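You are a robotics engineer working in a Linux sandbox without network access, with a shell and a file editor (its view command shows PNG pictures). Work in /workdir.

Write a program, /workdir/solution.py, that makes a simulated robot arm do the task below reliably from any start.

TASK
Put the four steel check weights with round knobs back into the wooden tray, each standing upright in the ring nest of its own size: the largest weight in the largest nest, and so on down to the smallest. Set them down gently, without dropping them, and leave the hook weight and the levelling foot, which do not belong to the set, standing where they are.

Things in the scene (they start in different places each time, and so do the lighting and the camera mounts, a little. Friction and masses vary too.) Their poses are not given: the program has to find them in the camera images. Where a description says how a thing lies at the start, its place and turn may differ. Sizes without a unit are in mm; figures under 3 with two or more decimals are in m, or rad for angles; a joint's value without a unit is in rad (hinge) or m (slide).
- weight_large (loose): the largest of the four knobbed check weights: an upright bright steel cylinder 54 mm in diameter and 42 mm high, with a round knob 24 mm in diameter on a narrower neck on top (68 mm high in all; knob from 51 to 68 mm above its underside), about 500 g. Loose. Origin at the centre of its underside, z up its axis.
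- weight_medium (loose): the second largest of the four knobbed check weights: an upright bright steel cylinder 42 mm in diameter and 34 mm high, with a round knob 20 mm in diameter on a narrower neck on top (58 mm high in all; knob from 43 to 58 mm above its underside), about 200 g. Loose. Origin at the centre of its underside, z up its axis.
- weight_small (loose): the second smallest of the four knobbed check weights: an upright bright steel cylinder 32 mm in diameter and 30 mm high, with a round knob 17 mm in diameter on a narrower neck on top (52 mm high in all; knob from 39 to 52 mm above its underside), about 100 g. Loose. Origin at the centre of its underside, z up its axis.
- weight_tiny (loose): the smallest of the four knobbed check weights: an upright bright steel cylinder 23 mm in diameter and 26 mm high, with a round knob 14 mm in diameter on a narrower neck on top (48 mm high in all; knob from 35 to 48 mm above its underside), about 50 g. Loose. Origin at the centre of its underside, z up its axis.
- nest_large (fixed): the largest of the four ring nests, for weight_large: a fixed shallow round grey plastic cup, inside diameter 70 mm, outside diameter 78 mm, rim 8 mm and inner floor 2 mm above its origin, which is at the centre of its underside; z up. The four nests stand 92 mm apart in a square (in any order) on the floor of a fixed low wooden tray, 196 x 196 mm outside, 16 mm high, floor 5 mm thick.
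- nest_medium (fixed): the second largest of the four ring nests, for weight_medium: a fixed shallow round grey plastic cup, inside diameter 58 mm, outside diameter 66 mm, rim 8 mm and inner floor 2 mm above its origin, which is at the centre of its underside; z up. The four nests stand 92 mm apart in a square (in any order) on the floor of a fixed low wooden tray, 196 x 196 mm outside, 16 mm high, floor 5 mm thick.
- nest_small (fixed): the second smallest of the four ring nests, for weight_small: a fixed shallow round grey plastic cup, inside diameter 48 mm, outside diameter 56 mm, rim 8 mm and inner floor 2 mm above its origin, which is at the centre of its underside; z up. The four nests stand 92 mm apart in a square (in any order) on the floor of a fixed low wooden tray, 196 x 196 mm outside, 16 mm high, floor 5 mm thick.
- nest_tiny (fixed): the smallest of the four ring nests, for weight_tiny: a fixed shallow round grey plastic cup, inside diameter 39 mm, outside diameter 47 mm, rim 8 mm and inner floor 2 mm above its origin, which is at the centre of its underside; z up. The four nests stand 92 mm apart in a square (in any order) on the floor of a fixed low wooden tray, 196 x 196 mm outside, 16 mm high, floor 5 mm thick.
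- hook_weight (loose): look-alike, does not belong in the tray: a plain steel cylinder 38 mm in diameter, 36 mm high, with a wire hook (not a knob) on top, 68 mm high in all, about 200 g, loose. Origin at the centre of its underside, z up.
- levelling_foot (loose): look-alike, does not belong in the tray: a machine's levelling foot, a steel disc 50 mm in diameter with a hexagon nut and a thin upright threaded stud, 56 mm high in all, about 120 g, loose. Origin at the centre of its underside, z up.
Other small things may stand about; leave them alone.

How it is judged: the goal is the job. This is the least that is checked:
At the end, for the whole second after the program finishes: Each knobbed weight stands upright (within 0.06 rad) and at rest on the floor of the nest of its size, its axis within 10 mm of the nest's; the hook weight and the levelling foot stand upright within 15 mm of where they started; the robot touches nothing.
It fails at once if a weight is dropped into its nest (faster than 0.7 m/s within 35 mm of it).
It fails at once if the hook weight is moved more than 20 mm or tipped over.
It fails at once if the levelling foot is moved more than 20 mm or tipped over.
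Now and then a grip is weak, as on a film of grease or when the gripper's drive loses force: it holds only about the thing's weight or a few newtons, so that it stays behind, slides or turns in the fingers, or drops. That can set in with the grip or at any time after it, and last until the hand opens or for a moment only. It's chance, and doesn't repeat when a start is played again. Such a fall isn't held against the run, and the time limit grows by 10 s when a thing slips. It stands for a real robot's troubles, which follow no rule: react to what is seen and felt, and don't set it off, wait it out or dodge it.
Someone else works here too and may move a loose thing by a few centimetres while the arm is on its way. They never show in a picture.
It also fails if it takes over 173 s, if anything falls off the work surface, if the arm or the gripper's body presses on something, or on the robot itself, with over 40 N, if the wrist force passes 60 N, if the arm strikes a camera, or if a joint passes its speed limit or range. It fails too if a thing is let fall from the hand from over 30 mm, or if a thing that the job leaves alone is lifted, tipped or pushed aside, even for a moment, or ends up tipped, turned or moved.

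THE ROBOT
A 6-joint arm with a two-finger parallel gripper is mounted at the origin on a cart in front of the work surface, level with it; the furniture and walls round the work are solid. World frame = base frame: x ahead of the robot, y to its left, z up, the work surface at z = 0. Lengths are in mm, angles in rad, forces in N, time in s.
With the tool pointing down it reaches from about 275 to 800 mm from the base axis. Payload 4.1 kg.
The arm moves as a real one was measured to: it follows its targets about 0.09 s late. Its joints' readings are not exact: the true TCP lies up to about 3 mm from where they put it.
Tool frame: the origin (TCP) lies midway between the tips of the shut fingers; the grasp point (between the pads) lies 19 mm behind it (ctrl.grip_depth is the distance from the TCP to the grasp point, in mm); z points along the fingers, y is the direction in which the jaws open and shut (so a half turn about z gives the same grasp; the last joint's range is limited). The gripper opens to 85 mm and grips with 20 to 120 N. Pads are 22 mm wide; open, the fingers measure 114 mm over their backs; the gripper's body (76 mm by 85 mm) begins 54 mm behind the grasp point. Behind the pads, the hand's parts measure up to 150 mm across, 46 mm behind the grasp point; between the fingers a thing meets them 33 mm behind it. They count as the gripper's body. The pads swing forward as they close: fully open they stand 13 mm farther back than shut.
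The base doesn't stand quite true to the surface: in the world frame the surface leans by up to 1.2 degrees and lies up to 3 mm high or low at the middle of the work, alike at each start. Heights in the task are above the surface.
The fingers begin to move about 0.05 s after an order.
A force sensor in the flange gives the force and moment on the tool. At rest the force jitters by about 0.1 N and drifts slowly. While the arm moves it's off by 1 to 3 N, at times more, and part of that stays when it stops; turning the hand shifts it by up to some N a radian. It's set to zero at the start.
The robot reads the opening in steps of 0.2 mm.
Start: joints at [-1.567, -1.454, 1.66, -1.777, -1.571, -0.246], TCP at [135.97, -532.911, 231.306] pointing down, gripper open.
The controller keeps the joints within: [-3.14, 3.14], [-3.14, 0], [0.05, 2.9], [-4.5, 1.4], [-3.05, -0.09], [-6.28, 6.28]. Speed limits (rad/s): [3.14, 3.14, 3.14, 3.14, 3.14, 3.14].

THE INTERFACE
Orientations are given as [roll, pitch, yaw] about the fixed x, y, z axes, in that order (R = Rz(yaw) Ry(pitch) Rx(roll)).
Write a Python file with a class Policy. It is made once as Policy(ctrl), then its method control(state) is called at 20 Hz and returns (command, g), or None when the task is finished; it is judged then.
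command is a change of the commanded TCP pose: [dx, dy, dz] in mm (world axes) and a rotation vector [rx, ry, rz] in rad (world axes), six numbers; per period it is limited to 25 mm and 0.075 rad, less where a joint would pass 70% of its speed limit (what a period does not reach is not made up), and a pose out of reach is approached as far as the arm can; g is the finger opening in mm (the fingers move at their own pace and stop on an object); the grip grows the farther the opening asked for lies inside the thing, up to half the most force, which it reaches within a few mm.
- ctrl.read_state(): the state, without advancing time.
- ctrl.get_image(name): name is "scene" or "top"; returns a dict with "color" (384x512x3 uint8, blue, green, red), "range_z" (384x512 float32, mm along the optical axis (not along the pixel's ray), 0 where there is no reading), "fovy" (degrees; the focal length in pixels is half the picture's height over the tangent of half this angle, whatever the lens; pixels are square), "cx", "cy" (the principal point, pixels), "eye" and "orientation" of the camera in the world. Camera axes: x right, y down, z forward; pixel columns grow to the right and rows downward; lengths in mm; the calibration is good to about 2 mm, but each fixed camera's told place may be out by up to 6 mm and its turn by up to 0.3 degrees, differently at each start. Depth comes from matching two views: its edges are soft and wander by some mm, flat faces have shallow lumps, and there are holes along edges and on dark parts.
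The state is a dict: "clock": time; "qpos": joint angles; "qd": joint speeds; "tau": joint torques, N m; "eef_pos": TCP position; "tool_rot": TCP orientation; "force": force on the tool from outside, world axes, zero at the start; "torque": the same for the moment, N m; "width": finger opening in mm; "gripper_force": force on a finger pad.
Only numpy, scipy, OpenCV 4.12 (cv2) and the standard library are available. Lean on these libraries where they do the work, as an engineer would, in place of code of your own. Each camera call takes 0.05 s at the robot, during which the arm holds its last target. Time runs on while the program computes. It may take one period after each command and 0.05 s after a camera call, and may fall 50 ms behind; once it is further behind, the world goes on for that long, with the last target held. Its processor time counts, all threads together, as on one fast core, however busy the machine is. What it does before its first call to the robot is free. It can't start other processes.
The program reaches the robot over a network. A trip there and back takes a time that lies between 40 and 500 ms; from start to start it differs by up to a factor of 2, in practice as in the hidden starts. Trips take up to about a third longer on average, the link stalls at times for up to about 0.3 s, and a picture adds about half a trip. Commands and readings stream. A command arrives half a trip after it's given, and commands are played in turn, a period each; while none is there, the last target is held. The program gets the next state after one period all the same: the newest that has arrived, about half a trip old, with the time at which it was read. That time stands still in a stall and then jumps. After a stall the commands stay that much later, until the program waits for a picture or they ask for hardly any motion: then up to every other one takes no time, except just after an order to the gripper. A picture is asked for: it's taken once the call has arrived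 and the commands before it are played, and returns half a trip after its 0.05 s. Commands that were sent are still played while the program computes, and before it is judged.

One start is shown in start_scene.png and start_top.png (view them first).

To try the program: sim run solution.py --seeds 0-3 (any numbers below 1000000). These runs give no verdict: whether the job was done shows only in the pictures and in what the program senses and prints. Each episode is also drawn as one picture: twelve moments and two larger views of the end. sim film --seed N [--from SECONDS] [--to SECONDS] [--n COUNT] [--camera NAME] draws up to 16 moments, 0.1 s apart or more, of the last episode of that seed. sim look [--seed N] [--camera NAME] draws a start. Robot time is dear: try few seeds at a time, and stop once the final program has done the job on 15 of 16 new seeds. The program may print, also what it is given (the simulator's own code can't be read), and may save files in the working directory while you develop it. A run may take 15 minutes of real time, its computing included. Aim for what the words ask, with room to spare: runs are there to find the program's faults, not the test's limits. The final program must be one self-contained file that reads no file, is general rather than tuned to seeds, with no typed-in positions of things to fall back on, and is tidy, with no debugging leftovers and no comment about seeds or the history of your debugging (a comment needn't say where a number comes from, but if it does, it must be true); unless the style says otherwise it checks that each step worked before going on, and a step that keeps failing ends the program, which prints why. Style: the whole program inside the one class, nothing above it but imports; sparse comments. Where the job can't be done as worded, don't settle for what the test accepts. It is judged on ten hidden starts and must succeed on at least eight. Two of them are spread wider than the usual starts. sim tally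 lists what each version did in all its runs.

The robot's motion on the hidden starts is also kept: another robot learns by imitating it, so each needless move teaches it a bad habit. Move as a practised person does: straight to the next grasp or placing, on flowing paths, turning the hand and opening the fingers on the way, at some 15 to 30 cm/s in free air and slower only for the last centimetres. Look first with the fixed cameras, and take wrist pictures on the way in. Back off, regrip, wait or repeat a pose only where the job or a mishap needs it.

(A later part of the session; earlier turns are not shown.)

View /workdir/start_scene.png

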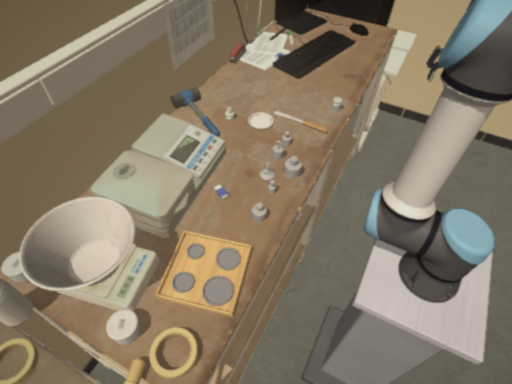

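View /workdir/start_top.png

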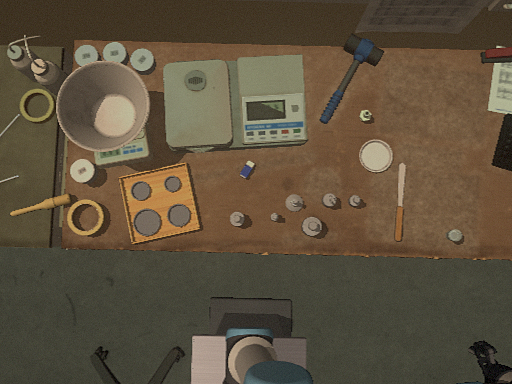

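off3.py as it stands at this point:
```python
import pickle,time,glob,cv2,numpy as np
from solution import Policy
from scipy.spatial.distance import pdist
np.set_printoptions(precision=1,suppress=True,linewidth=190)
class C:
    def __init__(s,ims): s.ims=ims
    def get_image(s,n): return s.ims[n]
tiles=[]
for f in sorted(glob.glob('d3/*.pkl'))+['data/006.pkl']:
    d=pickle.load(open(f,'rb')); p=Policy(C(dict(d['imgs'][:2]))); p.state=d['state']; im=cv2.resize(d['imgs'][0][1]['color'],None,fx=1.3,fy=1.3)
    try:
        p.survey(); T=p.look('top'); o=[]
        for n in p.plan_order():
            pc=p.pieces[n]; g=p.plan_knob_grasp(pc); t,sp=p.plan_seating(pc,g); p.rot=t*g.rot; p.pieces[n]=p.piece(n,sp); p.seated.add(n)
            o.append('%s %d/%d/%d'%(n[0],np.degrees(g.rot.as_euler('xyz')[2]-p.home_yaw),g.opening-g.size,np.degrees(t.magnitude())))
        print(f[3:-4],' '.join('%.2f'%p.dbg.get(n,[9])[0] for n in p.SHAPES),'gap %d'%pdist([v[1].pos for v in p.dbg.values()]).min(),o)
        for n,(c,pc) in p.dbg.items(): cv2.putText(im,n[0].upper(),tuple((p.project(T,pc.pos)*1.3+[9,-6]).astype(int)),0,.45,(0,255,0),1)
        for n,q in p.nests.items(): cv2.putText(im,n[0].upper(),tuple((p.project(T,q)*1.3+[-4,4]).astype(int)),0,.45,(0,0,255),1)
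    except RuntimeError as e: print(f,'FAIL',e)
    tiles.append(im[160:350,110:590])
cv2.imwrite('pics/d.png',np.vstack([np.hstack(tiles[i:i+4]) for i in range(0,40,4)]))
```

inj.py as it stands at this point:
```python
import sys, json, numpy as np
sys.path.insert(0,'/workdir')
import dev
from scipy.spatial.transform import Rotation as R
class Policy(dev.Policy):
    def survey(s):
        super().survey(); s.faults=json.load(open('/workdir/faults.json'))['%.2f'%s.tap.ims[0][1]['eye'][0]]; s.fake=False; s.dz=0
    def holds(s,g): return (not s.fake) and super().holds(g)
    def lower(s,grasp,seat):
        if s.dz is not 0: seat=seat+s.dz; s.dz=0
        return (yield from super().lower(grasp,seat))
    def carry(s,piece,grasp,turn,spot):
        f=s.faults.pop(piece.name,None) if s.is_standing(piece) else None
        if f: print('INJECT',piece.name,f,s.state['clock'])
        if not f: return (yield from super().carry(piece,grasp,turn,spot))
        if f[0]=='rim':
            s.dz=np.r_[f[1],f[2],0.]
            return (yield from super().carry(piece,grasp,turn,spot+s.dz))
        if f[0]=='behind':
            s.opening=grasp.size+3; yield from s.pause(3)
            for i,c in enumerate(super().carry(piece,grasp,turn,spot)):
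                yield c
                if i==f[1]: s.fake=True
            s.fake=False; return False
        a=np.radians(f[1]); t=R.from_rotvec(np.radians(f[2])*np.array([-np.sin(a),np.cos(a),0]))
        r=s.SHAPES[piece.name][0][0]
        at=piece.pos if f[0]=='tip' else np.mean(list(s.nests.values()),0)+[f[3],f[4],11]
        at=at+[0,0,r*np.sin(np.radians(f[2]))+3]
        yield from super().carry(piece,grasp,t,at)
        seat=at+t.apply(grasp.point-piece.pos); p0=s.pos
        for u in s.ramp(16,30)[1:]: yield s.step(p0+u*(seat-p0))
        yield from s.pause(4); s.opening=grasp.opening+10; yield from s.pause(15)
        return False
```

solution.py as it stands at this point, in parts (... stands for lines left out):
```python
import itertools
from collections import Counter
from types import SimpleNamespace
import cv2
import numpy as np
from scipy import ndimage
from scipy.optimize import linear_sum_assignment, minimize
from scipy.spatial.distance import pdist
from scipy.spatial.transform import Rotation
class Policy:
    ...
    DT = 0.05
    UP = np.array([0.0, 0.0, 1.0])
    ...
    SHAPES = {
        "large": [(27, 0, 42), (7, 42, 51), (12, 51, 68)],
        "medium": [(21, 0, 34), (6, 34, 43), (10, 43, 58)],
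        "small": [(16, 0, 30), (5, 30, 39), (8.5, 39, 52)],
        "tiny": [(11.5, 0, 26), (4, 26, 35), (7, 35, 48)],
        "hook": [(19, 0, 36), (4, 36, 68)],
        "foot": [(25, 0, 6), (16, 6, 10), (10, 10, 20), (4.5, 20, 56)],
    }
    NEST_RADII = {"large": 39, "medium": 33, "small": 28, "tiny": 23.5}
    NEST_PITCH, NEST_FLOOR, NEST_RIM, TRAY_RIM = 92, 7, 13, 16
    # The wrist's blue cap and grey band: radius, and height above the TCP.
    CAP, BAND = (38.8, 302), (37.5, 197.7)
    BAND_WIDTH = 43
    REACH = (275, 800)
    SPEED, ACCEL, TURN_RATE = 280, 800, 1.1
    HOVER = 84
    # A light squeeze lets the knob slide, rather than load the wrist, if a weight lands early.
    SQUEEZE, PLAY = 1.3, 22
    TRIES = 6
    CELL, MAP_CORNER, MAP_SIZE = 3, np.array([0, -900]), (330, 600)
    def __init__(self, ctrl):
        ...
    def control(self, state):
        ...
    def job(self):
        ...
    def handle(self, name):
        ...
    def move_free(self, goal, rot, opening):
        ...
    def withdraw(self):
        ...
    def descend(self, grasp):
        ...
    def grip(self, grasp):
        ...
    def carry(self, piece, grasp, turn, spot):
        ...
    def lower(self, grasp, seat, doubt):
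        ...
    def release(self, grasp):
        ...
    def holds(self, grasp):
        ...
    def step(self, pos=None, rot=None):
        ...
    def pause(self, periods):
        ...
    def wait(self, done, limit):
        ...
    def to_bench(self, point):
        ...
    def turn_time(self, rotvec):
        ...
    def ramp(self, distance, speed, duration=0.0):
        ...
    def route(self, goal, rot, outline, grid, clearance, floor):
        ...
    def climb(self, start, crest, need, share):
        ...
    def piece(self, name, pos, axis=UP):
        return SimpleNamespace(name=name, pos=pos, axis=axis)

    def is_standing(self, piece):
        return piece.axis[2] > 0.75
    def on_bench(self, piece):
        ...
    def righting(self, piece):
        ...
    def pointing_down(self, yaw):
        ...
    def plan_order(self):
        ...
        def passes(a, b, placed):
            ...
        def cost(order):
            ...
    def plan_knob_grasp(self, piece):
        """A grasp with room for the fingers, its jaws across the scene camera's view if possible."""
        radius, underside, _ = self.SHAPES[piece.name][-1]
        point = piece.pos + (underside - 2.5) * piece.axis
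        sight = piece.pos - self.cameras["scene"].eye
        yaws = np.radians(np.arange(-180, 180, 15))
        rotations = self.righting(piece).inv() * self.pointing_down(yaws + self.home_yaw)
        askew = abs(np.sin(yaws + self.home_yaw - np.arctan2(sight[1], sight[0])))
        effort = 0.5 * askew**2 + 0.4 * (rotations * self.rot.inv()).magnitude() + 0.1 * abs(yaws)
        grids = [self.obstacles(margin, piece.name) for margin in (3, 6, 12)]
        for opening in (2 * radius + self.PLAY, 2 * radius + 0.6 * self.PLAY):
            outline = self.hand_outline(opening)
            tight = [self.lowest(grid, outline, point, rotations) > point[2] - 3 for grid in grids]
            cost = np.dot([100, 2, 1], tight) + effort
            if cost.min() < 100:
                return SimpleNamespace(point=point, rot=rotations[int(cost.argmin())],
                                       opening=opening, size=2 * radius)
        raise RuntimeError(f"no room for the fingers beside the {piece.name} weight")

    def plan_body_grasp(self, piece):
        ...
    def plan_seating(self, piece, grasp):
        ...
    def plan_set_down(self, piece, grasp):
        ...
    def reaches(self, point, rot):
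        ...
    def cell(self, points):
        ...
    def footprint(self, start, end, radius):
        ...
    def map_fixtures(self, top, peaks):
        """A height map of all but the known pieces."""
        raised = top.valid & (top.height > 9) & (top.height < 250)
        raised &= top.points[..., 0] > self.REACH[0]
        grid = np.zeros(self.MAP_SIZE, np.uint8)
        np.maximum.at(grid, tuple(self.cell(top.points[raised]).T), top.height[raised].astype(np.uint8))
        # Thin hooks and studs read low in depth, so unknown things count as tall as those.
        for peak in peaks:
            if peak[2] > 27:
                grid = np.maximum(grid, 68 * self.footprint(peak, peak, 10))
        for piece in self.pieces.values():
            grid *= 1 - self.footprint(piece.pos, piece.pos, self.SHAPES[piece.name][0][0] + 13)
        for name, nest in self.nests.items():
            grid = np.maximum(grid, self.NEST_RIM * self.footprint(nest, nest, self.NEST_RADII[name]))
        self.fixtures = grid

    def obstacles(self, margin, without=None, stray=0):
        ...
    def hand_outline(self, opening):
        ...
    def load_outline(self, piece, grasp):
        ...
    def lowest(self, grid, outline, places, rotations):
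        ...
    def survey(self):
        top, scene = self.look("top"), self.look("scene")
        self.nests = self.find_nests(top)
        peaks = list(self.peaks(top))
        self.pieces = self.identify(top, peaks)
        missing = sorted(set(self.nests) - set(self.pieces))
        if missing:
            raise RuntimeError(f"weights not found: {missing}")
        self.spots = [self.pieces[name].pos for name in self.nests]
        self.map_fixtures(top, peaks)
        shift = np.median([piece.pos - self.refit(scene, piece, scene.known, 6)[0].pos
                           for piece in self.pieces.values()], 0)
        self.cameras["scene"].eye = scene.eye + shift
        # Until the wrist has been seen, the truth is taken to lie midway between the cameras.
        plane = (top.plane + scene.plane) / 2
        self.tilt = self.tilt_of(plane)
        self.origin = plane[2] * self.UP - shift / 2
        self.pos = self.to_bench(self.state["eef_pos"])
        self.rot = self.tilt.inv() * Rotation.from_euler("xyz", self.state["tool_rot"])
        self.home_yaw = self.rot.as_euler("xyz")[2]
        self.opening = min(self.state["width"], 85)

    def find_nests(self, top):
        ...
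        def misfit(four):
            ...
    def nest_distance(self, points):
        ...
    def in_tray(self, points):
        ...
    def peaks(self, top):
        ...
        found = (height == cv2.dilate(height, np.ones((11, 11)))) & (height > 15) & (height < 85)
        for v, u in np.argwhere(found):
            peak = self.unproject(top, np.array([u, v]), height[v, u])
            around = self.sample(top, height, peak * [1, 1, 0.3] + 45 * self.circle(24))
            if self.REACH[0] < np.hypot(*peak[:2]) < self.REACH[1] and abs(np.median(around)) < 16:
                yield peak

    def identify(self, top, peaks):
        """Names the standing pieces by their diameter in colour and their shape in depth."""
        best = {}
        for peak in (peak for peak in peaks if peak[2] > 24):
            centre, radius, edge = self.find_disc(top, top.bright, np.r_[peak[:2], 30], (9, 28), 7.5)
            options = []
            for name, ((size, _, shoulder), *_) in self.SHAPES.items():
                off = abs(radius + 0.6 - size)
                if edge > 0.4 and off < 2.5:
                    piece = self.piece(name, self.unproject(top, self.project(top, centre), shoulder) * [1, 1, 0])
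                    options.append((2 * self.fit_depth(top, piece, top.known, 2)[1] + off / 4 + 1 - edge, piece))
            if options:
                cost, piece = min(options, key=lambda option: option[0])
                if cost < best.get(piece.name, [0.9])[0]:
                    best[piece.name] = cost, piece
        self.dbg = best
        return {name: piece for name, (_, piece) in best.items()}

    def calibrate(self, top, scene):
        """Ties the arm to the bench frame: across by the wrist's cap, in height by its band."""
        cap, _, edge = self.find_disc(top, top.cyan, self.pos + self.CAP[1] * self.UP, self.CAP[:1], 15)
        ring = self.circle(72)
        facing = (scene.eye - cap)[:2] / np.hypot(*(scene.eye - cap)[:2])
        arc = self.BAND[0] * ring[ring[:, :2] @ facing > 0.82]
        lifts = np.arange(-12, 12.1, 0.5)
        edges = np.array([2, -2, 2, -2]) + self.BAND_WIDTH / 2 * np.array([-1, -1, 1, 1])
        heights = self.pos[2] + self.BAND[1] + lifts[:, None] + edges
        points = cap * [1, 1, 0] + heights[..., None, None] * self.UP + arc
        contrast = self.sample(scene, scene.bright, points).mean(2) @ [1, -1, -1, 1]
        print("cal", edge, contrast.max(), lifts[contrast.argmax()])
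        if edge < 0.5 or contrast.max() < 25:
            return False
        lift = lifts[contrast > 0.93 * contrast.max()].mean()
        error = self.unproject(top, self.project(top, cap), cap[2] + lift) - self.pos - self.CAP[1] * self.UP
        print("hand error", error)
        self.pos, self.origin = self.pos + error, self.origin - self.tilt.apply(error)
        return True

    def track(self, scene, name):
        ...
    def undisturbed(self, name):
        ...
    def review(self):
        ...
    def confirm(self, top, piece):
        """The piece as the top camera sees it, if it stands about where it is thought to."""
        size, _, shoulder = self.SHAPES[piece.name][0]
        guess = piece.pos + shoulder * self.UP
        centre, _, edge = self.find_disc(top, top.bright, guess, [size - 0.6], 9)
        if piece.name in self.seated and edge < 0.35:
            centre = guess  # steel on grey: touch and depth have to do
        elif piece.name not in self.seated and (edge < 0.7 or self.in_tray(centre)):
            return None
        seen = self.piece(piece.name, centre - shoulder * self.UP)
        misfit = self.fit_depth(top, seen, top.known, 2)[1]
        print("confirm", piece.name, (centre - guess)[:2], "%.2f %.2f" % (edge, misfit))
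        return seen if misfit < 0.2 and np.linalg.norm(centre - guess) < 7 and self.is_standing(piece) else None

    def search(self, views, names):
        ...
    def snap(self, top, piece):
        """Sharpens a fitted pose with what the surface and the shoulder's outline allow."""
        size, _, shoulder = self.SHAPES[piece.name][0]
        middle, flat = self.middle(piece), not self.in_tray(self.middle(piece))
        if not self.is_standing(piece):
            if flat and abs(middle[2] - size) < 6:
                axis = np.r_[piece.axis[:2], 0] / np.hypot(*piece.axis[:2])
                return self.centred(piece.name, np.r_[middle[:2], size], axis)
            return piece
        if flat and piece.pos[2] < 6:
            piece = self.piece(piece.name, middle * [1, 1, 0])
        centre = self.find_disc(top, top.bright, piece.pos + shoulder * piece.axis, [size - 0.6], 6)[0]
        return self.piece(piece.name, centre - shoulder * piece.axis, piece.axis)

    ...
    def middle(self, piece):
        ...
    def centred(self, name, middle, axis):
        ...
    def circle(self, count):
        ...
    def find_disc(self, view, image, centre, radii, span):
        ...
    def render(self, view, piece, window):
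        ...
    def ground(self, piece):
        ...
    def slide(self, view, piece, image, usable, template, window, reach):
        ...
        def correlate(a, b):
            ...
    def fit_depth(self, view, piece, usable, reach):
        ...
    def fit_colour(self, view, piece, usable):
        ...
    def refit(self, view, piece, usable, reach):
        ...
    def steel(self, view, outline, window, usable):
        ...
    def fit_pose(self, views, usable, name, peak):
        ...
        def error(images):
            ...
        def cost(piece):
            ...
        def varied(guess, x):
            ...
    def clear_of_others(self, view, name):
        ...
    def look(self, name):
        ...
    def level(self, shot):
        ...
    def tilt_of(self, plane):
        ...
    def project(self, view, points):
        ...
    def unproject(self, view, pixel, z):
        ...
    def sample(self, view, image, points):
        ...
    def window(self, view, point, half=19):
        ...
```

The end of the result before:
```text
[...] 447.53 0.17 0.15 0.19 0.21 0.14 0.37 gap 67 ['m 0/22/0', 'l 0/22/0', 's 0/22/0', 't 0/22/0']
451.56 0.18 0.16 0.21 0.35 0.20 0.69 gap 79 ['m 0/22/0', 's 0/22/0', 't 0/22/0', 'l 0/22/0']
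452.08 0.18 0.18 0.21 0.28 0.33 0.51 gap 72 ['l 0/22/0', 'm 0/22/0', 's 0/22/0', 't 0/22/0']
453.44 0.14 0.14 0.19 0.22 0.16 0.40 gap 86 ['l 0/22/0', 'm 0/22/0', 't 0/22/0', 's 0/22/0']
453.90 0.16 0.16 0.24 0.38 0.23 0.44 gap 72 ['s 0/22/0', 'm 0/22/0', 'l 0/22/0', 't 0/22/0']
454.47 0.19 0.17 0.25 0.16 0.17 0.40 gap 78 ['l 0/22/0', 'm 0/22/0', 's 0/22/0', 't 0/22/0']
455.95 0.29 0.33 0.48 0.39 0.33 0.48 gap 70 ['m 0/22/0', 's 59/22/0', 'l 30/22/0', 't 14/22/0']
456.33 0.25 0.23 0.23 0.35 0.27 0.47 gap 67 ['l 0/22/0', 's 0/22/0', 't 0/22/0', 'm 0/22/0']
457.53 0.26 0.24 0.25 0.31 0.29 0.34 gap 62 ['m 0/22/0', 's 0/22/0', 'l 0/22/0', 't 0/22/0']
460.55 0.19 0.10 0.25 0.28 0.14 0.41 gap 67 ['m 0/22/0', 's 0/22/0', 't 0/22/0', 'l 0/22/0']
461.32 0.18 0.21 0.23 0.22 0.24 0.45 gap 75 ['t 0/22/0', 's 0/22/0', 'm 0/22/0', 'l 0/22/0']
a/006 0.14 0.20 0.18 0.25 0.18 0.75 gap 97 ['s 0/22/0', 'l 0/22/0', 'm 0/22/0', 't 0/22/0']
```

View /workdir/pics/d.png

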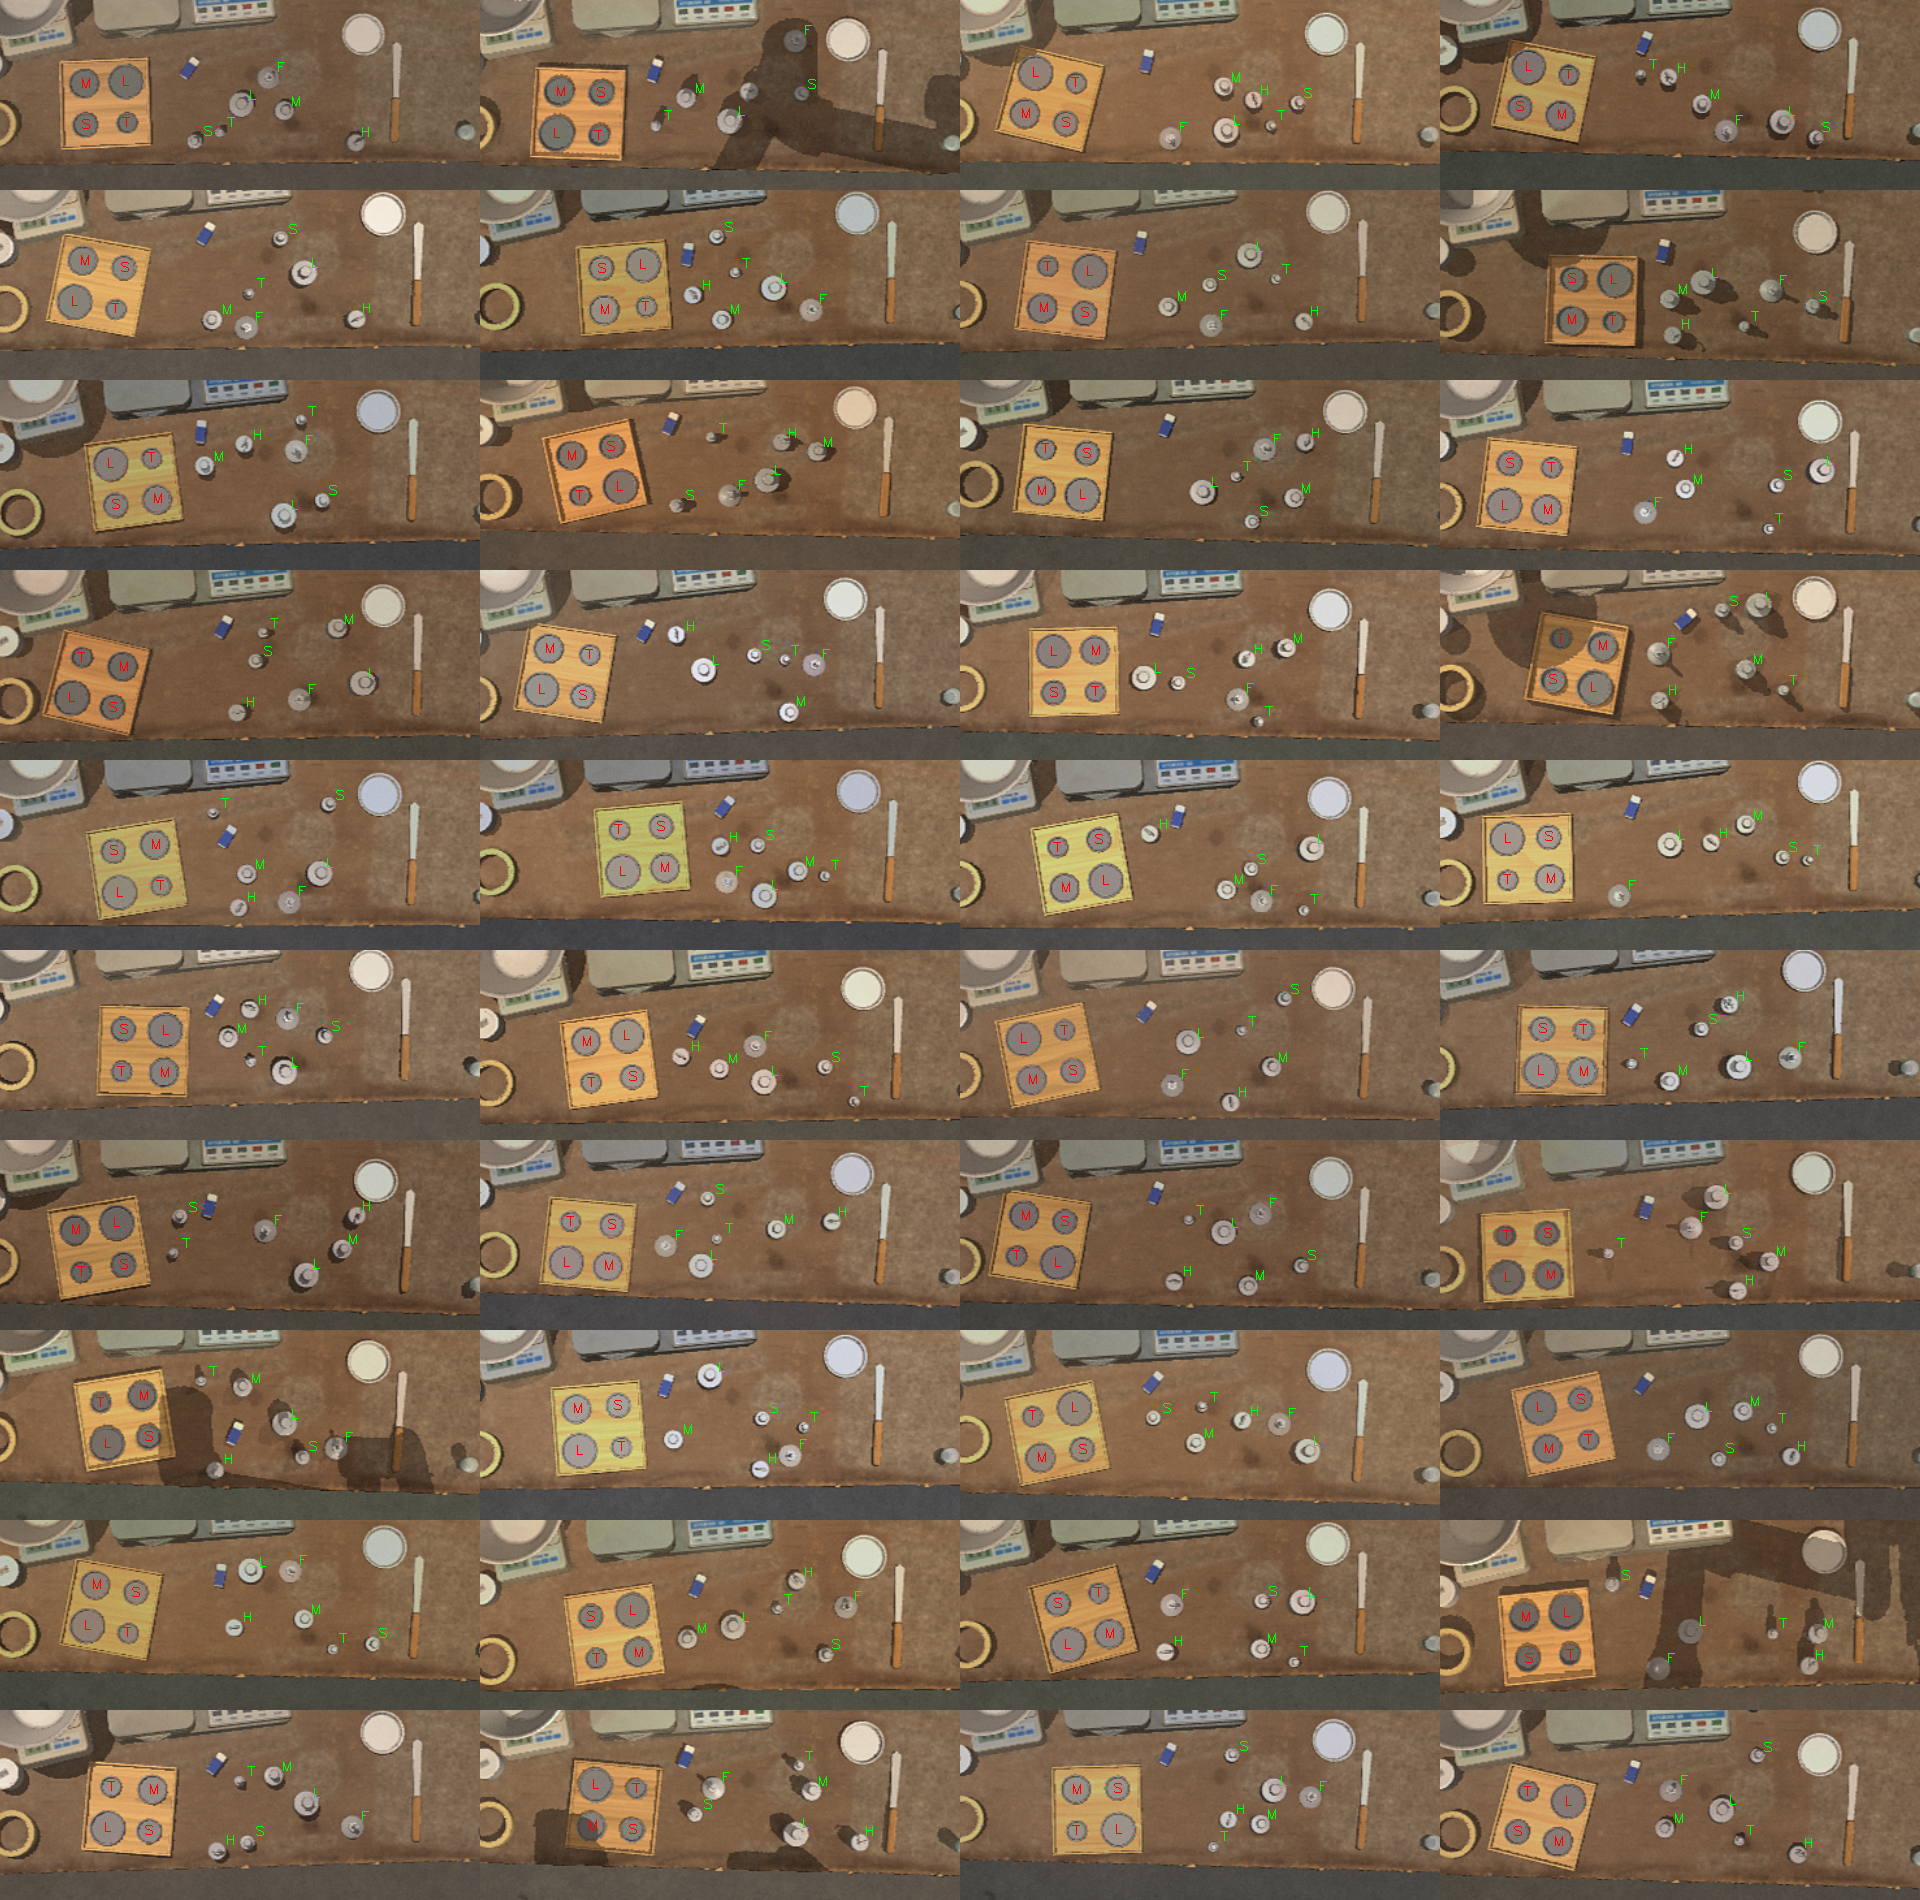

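```bash
cd /workdir; cat > off4.py <<'E'
import pickle,time,glob,cv2,numpy as np
from solution import Policy
np.set_printoptions(precision=2,suppress=True,linewidth=190)
class C:
    def __init__(s,ims): s.ims=ims
    def get_image(s,n): return s.ims[n]
res={}
for f in sorted(glob.glob('d3/*.pkl'))+glob.glob('data/*.pkl'):
    d=pickle.load(open(f,'rb')); p=Policy(C(dict(d['imgs'][:2]))); p.state=d['state']; p.survey(); T=p.look('top'); pk=list(p.peaks(T))
    if '445.08' in f:
        im=cv2.applyColorMap(p.obstacles(0),cv2.COLORMAP_TURBO)[60:320,60:540][::-1,::-1]; cv2.imwrite('pics/d.png',cv2.resize(im,None,fx=3,fy=3,interpolation=0))
    todo=dict(p.pieces)
    if '416.12' in f:
        q=min([q for q in pk if 40<q[2]<50 and min(np.linalg.norm((q-x.pos)[:2]) for x in todo.values())>30],key=lambda q:abs(q[1]+170)); todo['hook']=p.piece('hook',q*[1,1,0])
    for n,pc in todo.items():
        if n=='foot': continue
        q=min(pk,key=lambda q:np.linalg.norm((q-pc.pos)[:2]))
        for k in ((1,0),(1,.5),(.7,.8),(.5,1),(0,1.5)):
            c,r,e=p.find_disc(T,k[0]*T.bright+k[1]*T.grey,np.r_[q[:2],30],(9,28),7.5)
            c=p.unproject(T,p.project(T,c),p.SHAPES[n][0][2])
            res.setdefault(k,[]).append((r-p.SHAPES[n][0][0],e,np.linalg.norm((c-pc.pos)[:2])))
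            if '416.12' in f and n=='hook': print(k,res[k][-1])
for k,v in res.items():
    v=np.array(v); print(k,'radius',np.percentile(v[:,0],[0,2,50,98,100]),'edge',np.percentile(v[:,1],[0,2,50]),'shift',np.percentile(v[:,2],[50,98,100]))
E
OMP_NUM_THREADS=1 python3 off4.py
```

View /workdir/pics/d.png

```text
(1, 0) (np.float64(0.5681818181818166), np.float32(0.78480756), np.float64(3.6542727698464046))
(1, 0.5) (np.float64(0.8500000000000014), np.float32(0.8933592), np.float64(3.529655867750194))
(0.7, 0.8) (np.float64(1.0), np.float32(0.8829521), np.float64(3.3947792612189143))
(0.5, 1) (np.float64(1.0882352941176485), np.float32(0.8740966), np.float64(3.4138467815460722))
(0, 1.5) (np.float64(1.375), np.float32(0.85031337), np.float64(3.245041745984305))
(1, 0) radius [-1.28 -0.93 -0.45 -0.03  0.57] edge [0.72 0.75 0.89] shift [0.   0.   3.65]
(1, 0.5) radius [-0.9  -0.69 -0.29  0.14  0.85] edge [0.81 0.85 0.95] shift [0.1  0.33 3.53]
(0.7, 0.8) radius [-0.73 -0.55 -0.11  0.43  1.  ] edge [0.76 0.8  0.93] shift [0.16 0.58 3.39]
(0.5, 1) radius [-0.61 -0.45  0.05  0.84  1.46] edge [0.73 0.75 0.91] shift [0.24 1.07 3.41]
(0, 1.5) radius [-0.26 -0.11  0.73  1.77  2.  ] edge [0.6  0.72 0.88] shift [0.83 2.88 3.59]
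```

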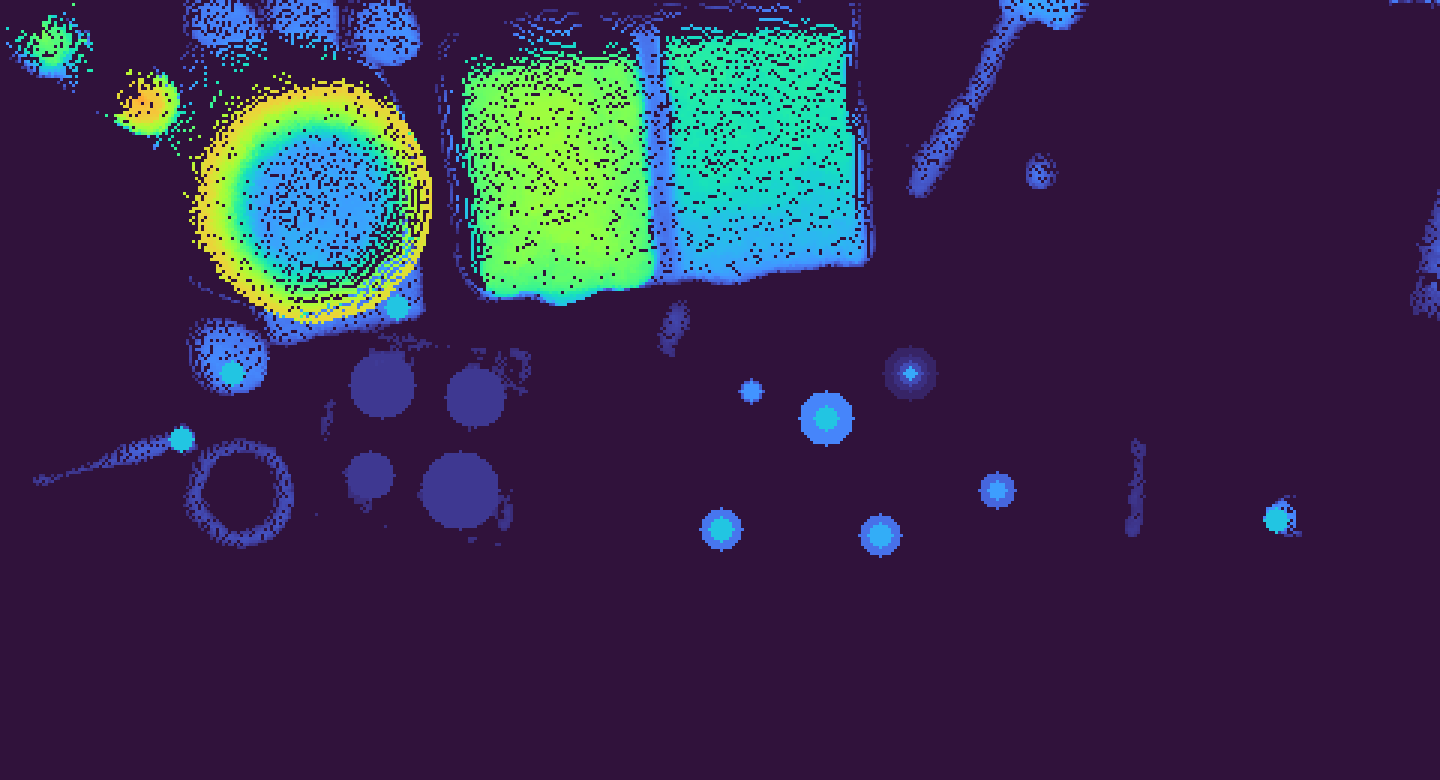

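```bash
cd /workdir; python3 - <<'E'
s=open('solution.py').read()
def rep(a,b,n=1):
    global s
    assert s.count(a)==n,(s.count(a),a); s=s.replace(a,b)
a=s.index("    def identify("); b=s.index("    def calibrate(")
s=s[:a]+'''    def identify(self, top, scene, peaks):
        """Names the standing pieces by their diameter in colour and their shape in depth."""
        peaks = [peak for peak in peaks if peak[2] > 24]
        costs, fits = np.ones((len(self.SHAPES), len(peaks))), {}
        for j, peak in enumerate(peaks):
            centre, radius, edge = self.find_disc(top, top.metal, np.r_[peak[:2], 30], (9, 28), 7.5)
            for i, (name, ((size, _, shoulder), *_)) in enumerate(self.SHAPES.items()):
                off = abs(radius + 0.3 - size)
                if edge > 0.4 and off < 2.8:
                    pos = self.unproject(top, self.project(top, centre), shoulder) * [1, 1, 0]
                    fits[i, j] = self.piece(name, pos)
                    misfit = sum(self.fit_depth(view, fits[i, j], view.known, reach)[1]
                                 for view, reach in ((top, 2), (scene, 6)))
                    costs[i, j] = min(1, 1.2 * misfit + off / 4 + 1 - edge)
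        self.dbg = {fits[i, j].name: (costs[i, j], fits[i, j], np.sort(costs[i])[1], np.sort(costs[:, j])[1]) for i, j in zip(*linear_sum_assignment(costs)) if costs[i, j] < 0.9}
        return {fits[pair].name: fits[pair] for pair in zip(*linear_sum_assignment(costs)) if costs[pair] < 0.9}

'''+s[b:]
rep("self.identify(top, peaks)","self.identify(top, scene, peaks)")
rep("top, top.bright,","top, top.metal,",2)
rep("[size - 0.6]","[size - 0.3]",2)
rep('''        return SimpleNamespace(
            **vars(camera), points=points, valid=valid, known=weight > 0.5, height=height.clip(-20, 250),
            bright=100 * np.log(blue + 20), grey=250 * (blue - red) / (blue + red + 10),
            cyan=2 * (np.minimum(blue, green) - red))''','''        bright, grey = 100 * np.log(blue + 20), 250 * (blue - red) / (blue + red + 10)
        return SimpleNamespace(
            **vars(camera), points=points, valid=valid, known=weight > 0.5, height=height.clip(-20, 250),
            bright=bright, grey=grey, metal=bright + grey / 2, cyan=2 * (np.minimum(blue, green) - red))''')
rep('''        self.fixtures = grid
''','''        nests = np.array(list(self.nests.values()))
        corners = nests.mean(0) + (nests - nests.mean(0)) * self.TRAY_SIDE / self.NEST_PITCH
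        for a, b in itertools.combinations(corners, 2):
            if np.linalg.norm(a - b) < 1.2 * self.TRAY_SIDE:
                grid = np.maximum(grid, self.TRAY_RIM * self.footprint(a, b, 3))
        self.fixtures = grid
''')
rep("    NEST_PITCH, NEST_FLOOR, NEST_RIM, TRAY_RIM = 92, 7, 13, 16\n","    NEST_PITCH, NEST_FLOOR, NEST_RIM = 92, 7, 13\n    TRAY_SIDE, TRAY_RIM = 196, 16\n")
open('solution.py','w').write(s)
s=open('off3.py').read()
s=s.replace("' '.join('%.2f'%p.dbg.get(n,[9])[0] for n in p.SHAPES)","' '.join('%.2f/%.2f'%(p.dbg[n][0],min(p.dbg[n][2:])) if n in p.dbg else 'MISSING' for n in p.SHAPES)").replace("for n,(c,pc) in","for n,(c,pc,*_) in").replace(",'gap %d'%pdist([v[1].pos for v in p.dbg.values()]).min(),o)",")")
open('off3.py','w').write(s)
E
OMP_NUM_THREADS=1 python3 off3.py
sed -i 's/def lower(s,grasp,seat):/def lower(s,grasp,seat,doubt):/; s/super().lower(grasp,seat)/super().lower(grasp,seat,doubt)/; s/if s.dz is not 0: seat/seat/' inj.py
cat >> inj.py <<'E'
    def plan_body_grasp(s,piece):
        s.block=s.faults.get('flat',0)>0
        g=super().plan_body_grasp(piece); s.block=False
        print('BODY',piece.name,g.lean,g.opening-g.size,g.point)
        if s.faults.get('flat'): s.faults['flat']-=1
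        return g
    def reaches(s,point,rot):
        return super().reaches(point,rot) and not (getattr(s,'block',0) and rot.apply(s.UP)[2]>-.95)
E
cat > faults.json <<'E'
{"449.77":{"tiny":["rim",0,-11],"large":["rim",11,0],"small":["tray",100,55,0,0]},
 "436.17":{"tiny":["tip",120,50],"flat":2,"medium":["tray",0,5,10,-10]}}
E
sim run inj.py --seeds 0,2 2>&1 | grep -v -E "track|confirm (hook|foot)"
```

```text
415.61 0.18/1.00 0.20/0.75 0.13/1.00 0.28/1.00 0.30/0.75 0.44/1.00
416.12 0.24/1.00 0.19/0.41 0.23/1.00 0.23/1.00 0.46/0.46 0.37/1.00
418.77 0.09/1.00 0.15/0.65 0.29/1.00 0.22/1.00 0.18/0.65 0.35/1.00
421.03 0.16/1.00 0.09/0.62 0.13/1.00 0.32/1.00 0.17/0.62 0.21/1.00
425.00 0.16/1.00 0.15/0.74 0.18/1.00 0.26/1.00 0.23/0.70 0.48/1.00
425.43 0.09/1.00 0.15/0.62 0.18/1.00 0.25/1.00 0.12/0.62 0.33/1.00
425.56 0.14/1.00 0.19/0.65 0.17/1.00 0.30/1.00 0.18/0.65 0.60/1.00
426.54 0.27/1.00 0.11/0.62 0.24/1.00 0.26/1.00 0.20/0.62 0.25/1.00
426.56 0.14/1.00 0.09/0.58 0.08/1.00 0.24/1.00 0.15/0.58 0.24/1.00
427.12 0.25/1.00 0.23/0.75 0.20/1.00 0.32/1.00 0.30/0.64 0.26/1.00
428.53 0.14/1.00 0.10/0.72 0.16/1.00 0.21/1.00 0.29/0.65 0.37/1.00
428.97 0.12/1.00 0.13/0.58 0.17/1.00 0.18/1.00 0.16/0.58 0.29/1.00
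429.36 0.16/1.00 0.13/0.76 0.12/1.00 0.27/1.00 0.23/0.76 0.31/1.00
429.73 0.08/1.00 0.10/0.63 0.17/1.00 0.17/1.00 0.09/0.63 0.39/1.00
430.55 0.05/1.00 0.15/0.64 0.16/1.00 0.14/1.00 0.17/0.64 0.21/1.00
431.35 0.27/1.00 0.30/0.67 0.26/1.00 0.27/1.00 0.19/0.66 0.22/1.00
433.44 0.14/1.00 0.14/0.59 0.16/1.00 0.23/1.00 0.16/0.59 0.28/1.00
435.92 0.09/1.00 0.10/0.65 0.18/1.00 0.48/1.00 0.09/0.65 0.27/1.00
436.08 0.13/1.00 0.15/0.69 0.24/0.94 0.13/1.00 0.14/0.69 0.32/1.00
436.85 0.09/1.00 0.25/0.60 0.16/1.00 0.36/1.00 0.14/0.60 0.30/1.00
438.17 0.12/1.00 0.10/0.63 0.17/1.00 0.20/1.00 0.19/0.63 0.50/1.00
440.32 0.12/1.00 0.12/0.61 0.11/1.00 0.18/1.00 0.17/0.61 0.34/1.00
440.67 0.13/1.00 0.11/0.70 0.22/1.00 0.43/1.00 0.19/0.70 0.30/1.00
441.03 0.10/1.00 0.10/0.67 0.18/1.00 0.23/1.00 0.23/0.67 0.23/1.00
441.61 0.10/1.00 0.09/0.72 0.17/1.00 0.19/1.00 0.24/0.71 0.33/1.00
444.29 0.10/1.00 0.24/0.63 0.17/1.00 0.15/1.00 0.15/0.63 0.36/1.00
445.08 0.15/1.00 0.15/0.61 0.20/1.00 0.19/1.00 0.16/0.61 0.65/1.00
445.18 0.16/1.00 0.21/0.73 0.14/1.00 0.21/1.00 0.29/0.73 0.18/1.00
446.97 0.20/1.00 0.15/0.67 0.19/1.00 0.22/1.00 0.14/0.67 0.40/1.00
447.53 0.06/1.00 0.14/0.55 0.15/1.00 0.11/1.00 0.10/0.55 0.76/1.00
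451.56 0.17/1.00 0.15/0.59 0.17/1.00 0.23/1.00 0.20/0.59 0.58/1.00
452.08 0.13/1.00 0.14/0.62 0.12/1.00 0.19/1.00 0.28/0.61 0.37/1.00
453.44 0.10/1.00 0.14/0.69 0.18/1.00 0.22/1.00 0.13/0.69 0.38/1.00
453.90 0.10/1.00 0.09/0.66 0.19/1.00 0.33/1.00 0.22/0.66 0.42/1.00
454.47 0.17/1.00 0.14/0.63 0.15/1.00 0.13/1.00 0.13/0.63 0.44/1.00
455.95 0.19/1.00 0.21/0.67 0.37/1.00 0.29/1.00 0.30/0.67 0.48/1.00
456.33 0.19/1.00 0.18/0.71 0.18/1.00 0.23/1.00 0.18/0.71 0.40/1.00
457.53 0.20/1.00 0.19/0.80 0.17/1.00 0.26/1.00 0.28/0.80 0.24/1.00
460.55 0.14/1.00 0.13/0.72 0.19/1.00 0.22/1.00 0.12/0.72 0.48/1.00
461.32 0.13/1.00 0.17/0.59 0.20/1.00 0.16/1.00 0.20/0.59 0.47/1.00
a/006 0.07/1.00 0.21/0.60 0.17/1.00 0.16/1.00 0.14/0.60 0.82/1.00
seed 0: ran (12.98 s, 0.57 s of it while the program computed)
  peaks (forces smoothed over 0.04 s; joint_speed as a share of its limit): {'wrist_N': 2.19, 'joint_speed': 0.36}
  printed:
    key 449.77
    cal 0.9184233 80.63003540039062 3.5
    hand error [-2.5  0.3  3.2]
    INJECT small ['tray', 100, 55, 0, 0] 4.7833
    The small weight slipped from the fingers.
    undisturbed [ 7.8 -7.5  0. ] 0.25
    confirm large [-0.2 -0. ] 0.91 0.02
    confirm medium [ 0.1 -0. ] 0.90 0.01
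    confirm tiny [-0.1  0. ] 0.87 0.02
    search small [542.5 234.1  18.2] [-2.2  9.8  0.2] 0.02 1
    Stopped: no room for the fingers beside the fallen small weight
seed 2: ran (72.72 s, 1.47 s of it while the program computed)
  peaks (forces smoothed over 0.04 s; joint_speed as a share of its limit): {'wrist_N': 31.97, 'joint_speed': 0.54}; upsets: ['weight_large was moved 19 mm at 5.9 s']
  printed:
    key 436.17
    cal 0.9156496 92.38882446289062 -1.0
    hand error [ 1.   3.  -1.2]
    touch small -1.8502075389503858 8.85
    touch large 0.3188662070739454 15.0417
    INJECT medium ['tray', 0, 5, 10, -10] 18.9583
    The medium weight slipped from the fingers.
    undisturbed [10.2 -7.8  0. ] 0.25
    confirm large [ 1.2 -1.9] 0.76 0.01
    confirm small [ 1.9 -0.9] 0.73 0.03
    confirm tiny [0. 0.] 0.95 0.14
    search medium [529.5 201.9   7.8] [-1.5  1.8  9.7] 0.02 1
    touch medium -0.8491911686733502 31.8167
    INJECT tiny ['tip', 120, 50] 35.5667
    The tiny weight slipped from the fingers.
    undisturbed [-11.7   6.7   0. ] 0.25056258
    confirm large [-0.1 -0.2] 0.76 0.01
    confirm small [0. 0.] 0.73 0.03
    confirm medium [0.5 0.4] 0.72 0.02
    search tiny [ 508.  -194.8    9.7] [-5.   8.7  0.5] 0.04 1
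    BODY tiny 0.0 22.0 [ 500.  -181.     3.5]
    BODY tiny 0.0 22.0 [ 500.  -181.     3.5]
    touch tiny 0.9106956512243909 49.9583
    confirm large [-0.   0.3] 0.76 0.05
    confirm small [-0.1  0.2] 0.73 0.04
    confirm medium [-0.1  0.1] 0.71 0.02
    search tiny [ 504.2 -223.1    9.6] [5.4 8.4 0.2] 0.17 1
    BODY tiny 0.6981317007977318 22.0 [ 512.8 -209.6   10.6]
    BODY tiny 0.6981317007977318 22.0 [ 512.8 -209.6   10.6]
    touch tiny 3.614335969928419 60.55
    confirm large [-0.1 -0.2] 0.76 0.02
    confirm small [ 0.1 -0.2] 0.74 0.03
    confirm medium [-0.1 -0.3] 0.71 0.02
    confirm tiny [-1.8 -1.1] 0.91 0.10
    touch tiny -0.9795267438141977 69.5417
    confirm large [-0.   0.2] 0.76 0.02
    confirm small [0. 0.] 0.75 0.04
    confirm medium [0.1 0.1] 0.70 0.01
    confirm tiny [0. 0.] 0.34 0.04
    All four weights stand in their nests.
seed 0 drawn, picture: /workdir/pics/film_63_0.png
seed 2 drawn, picture: /workdir/pics/film_63_2.png
2 run
```

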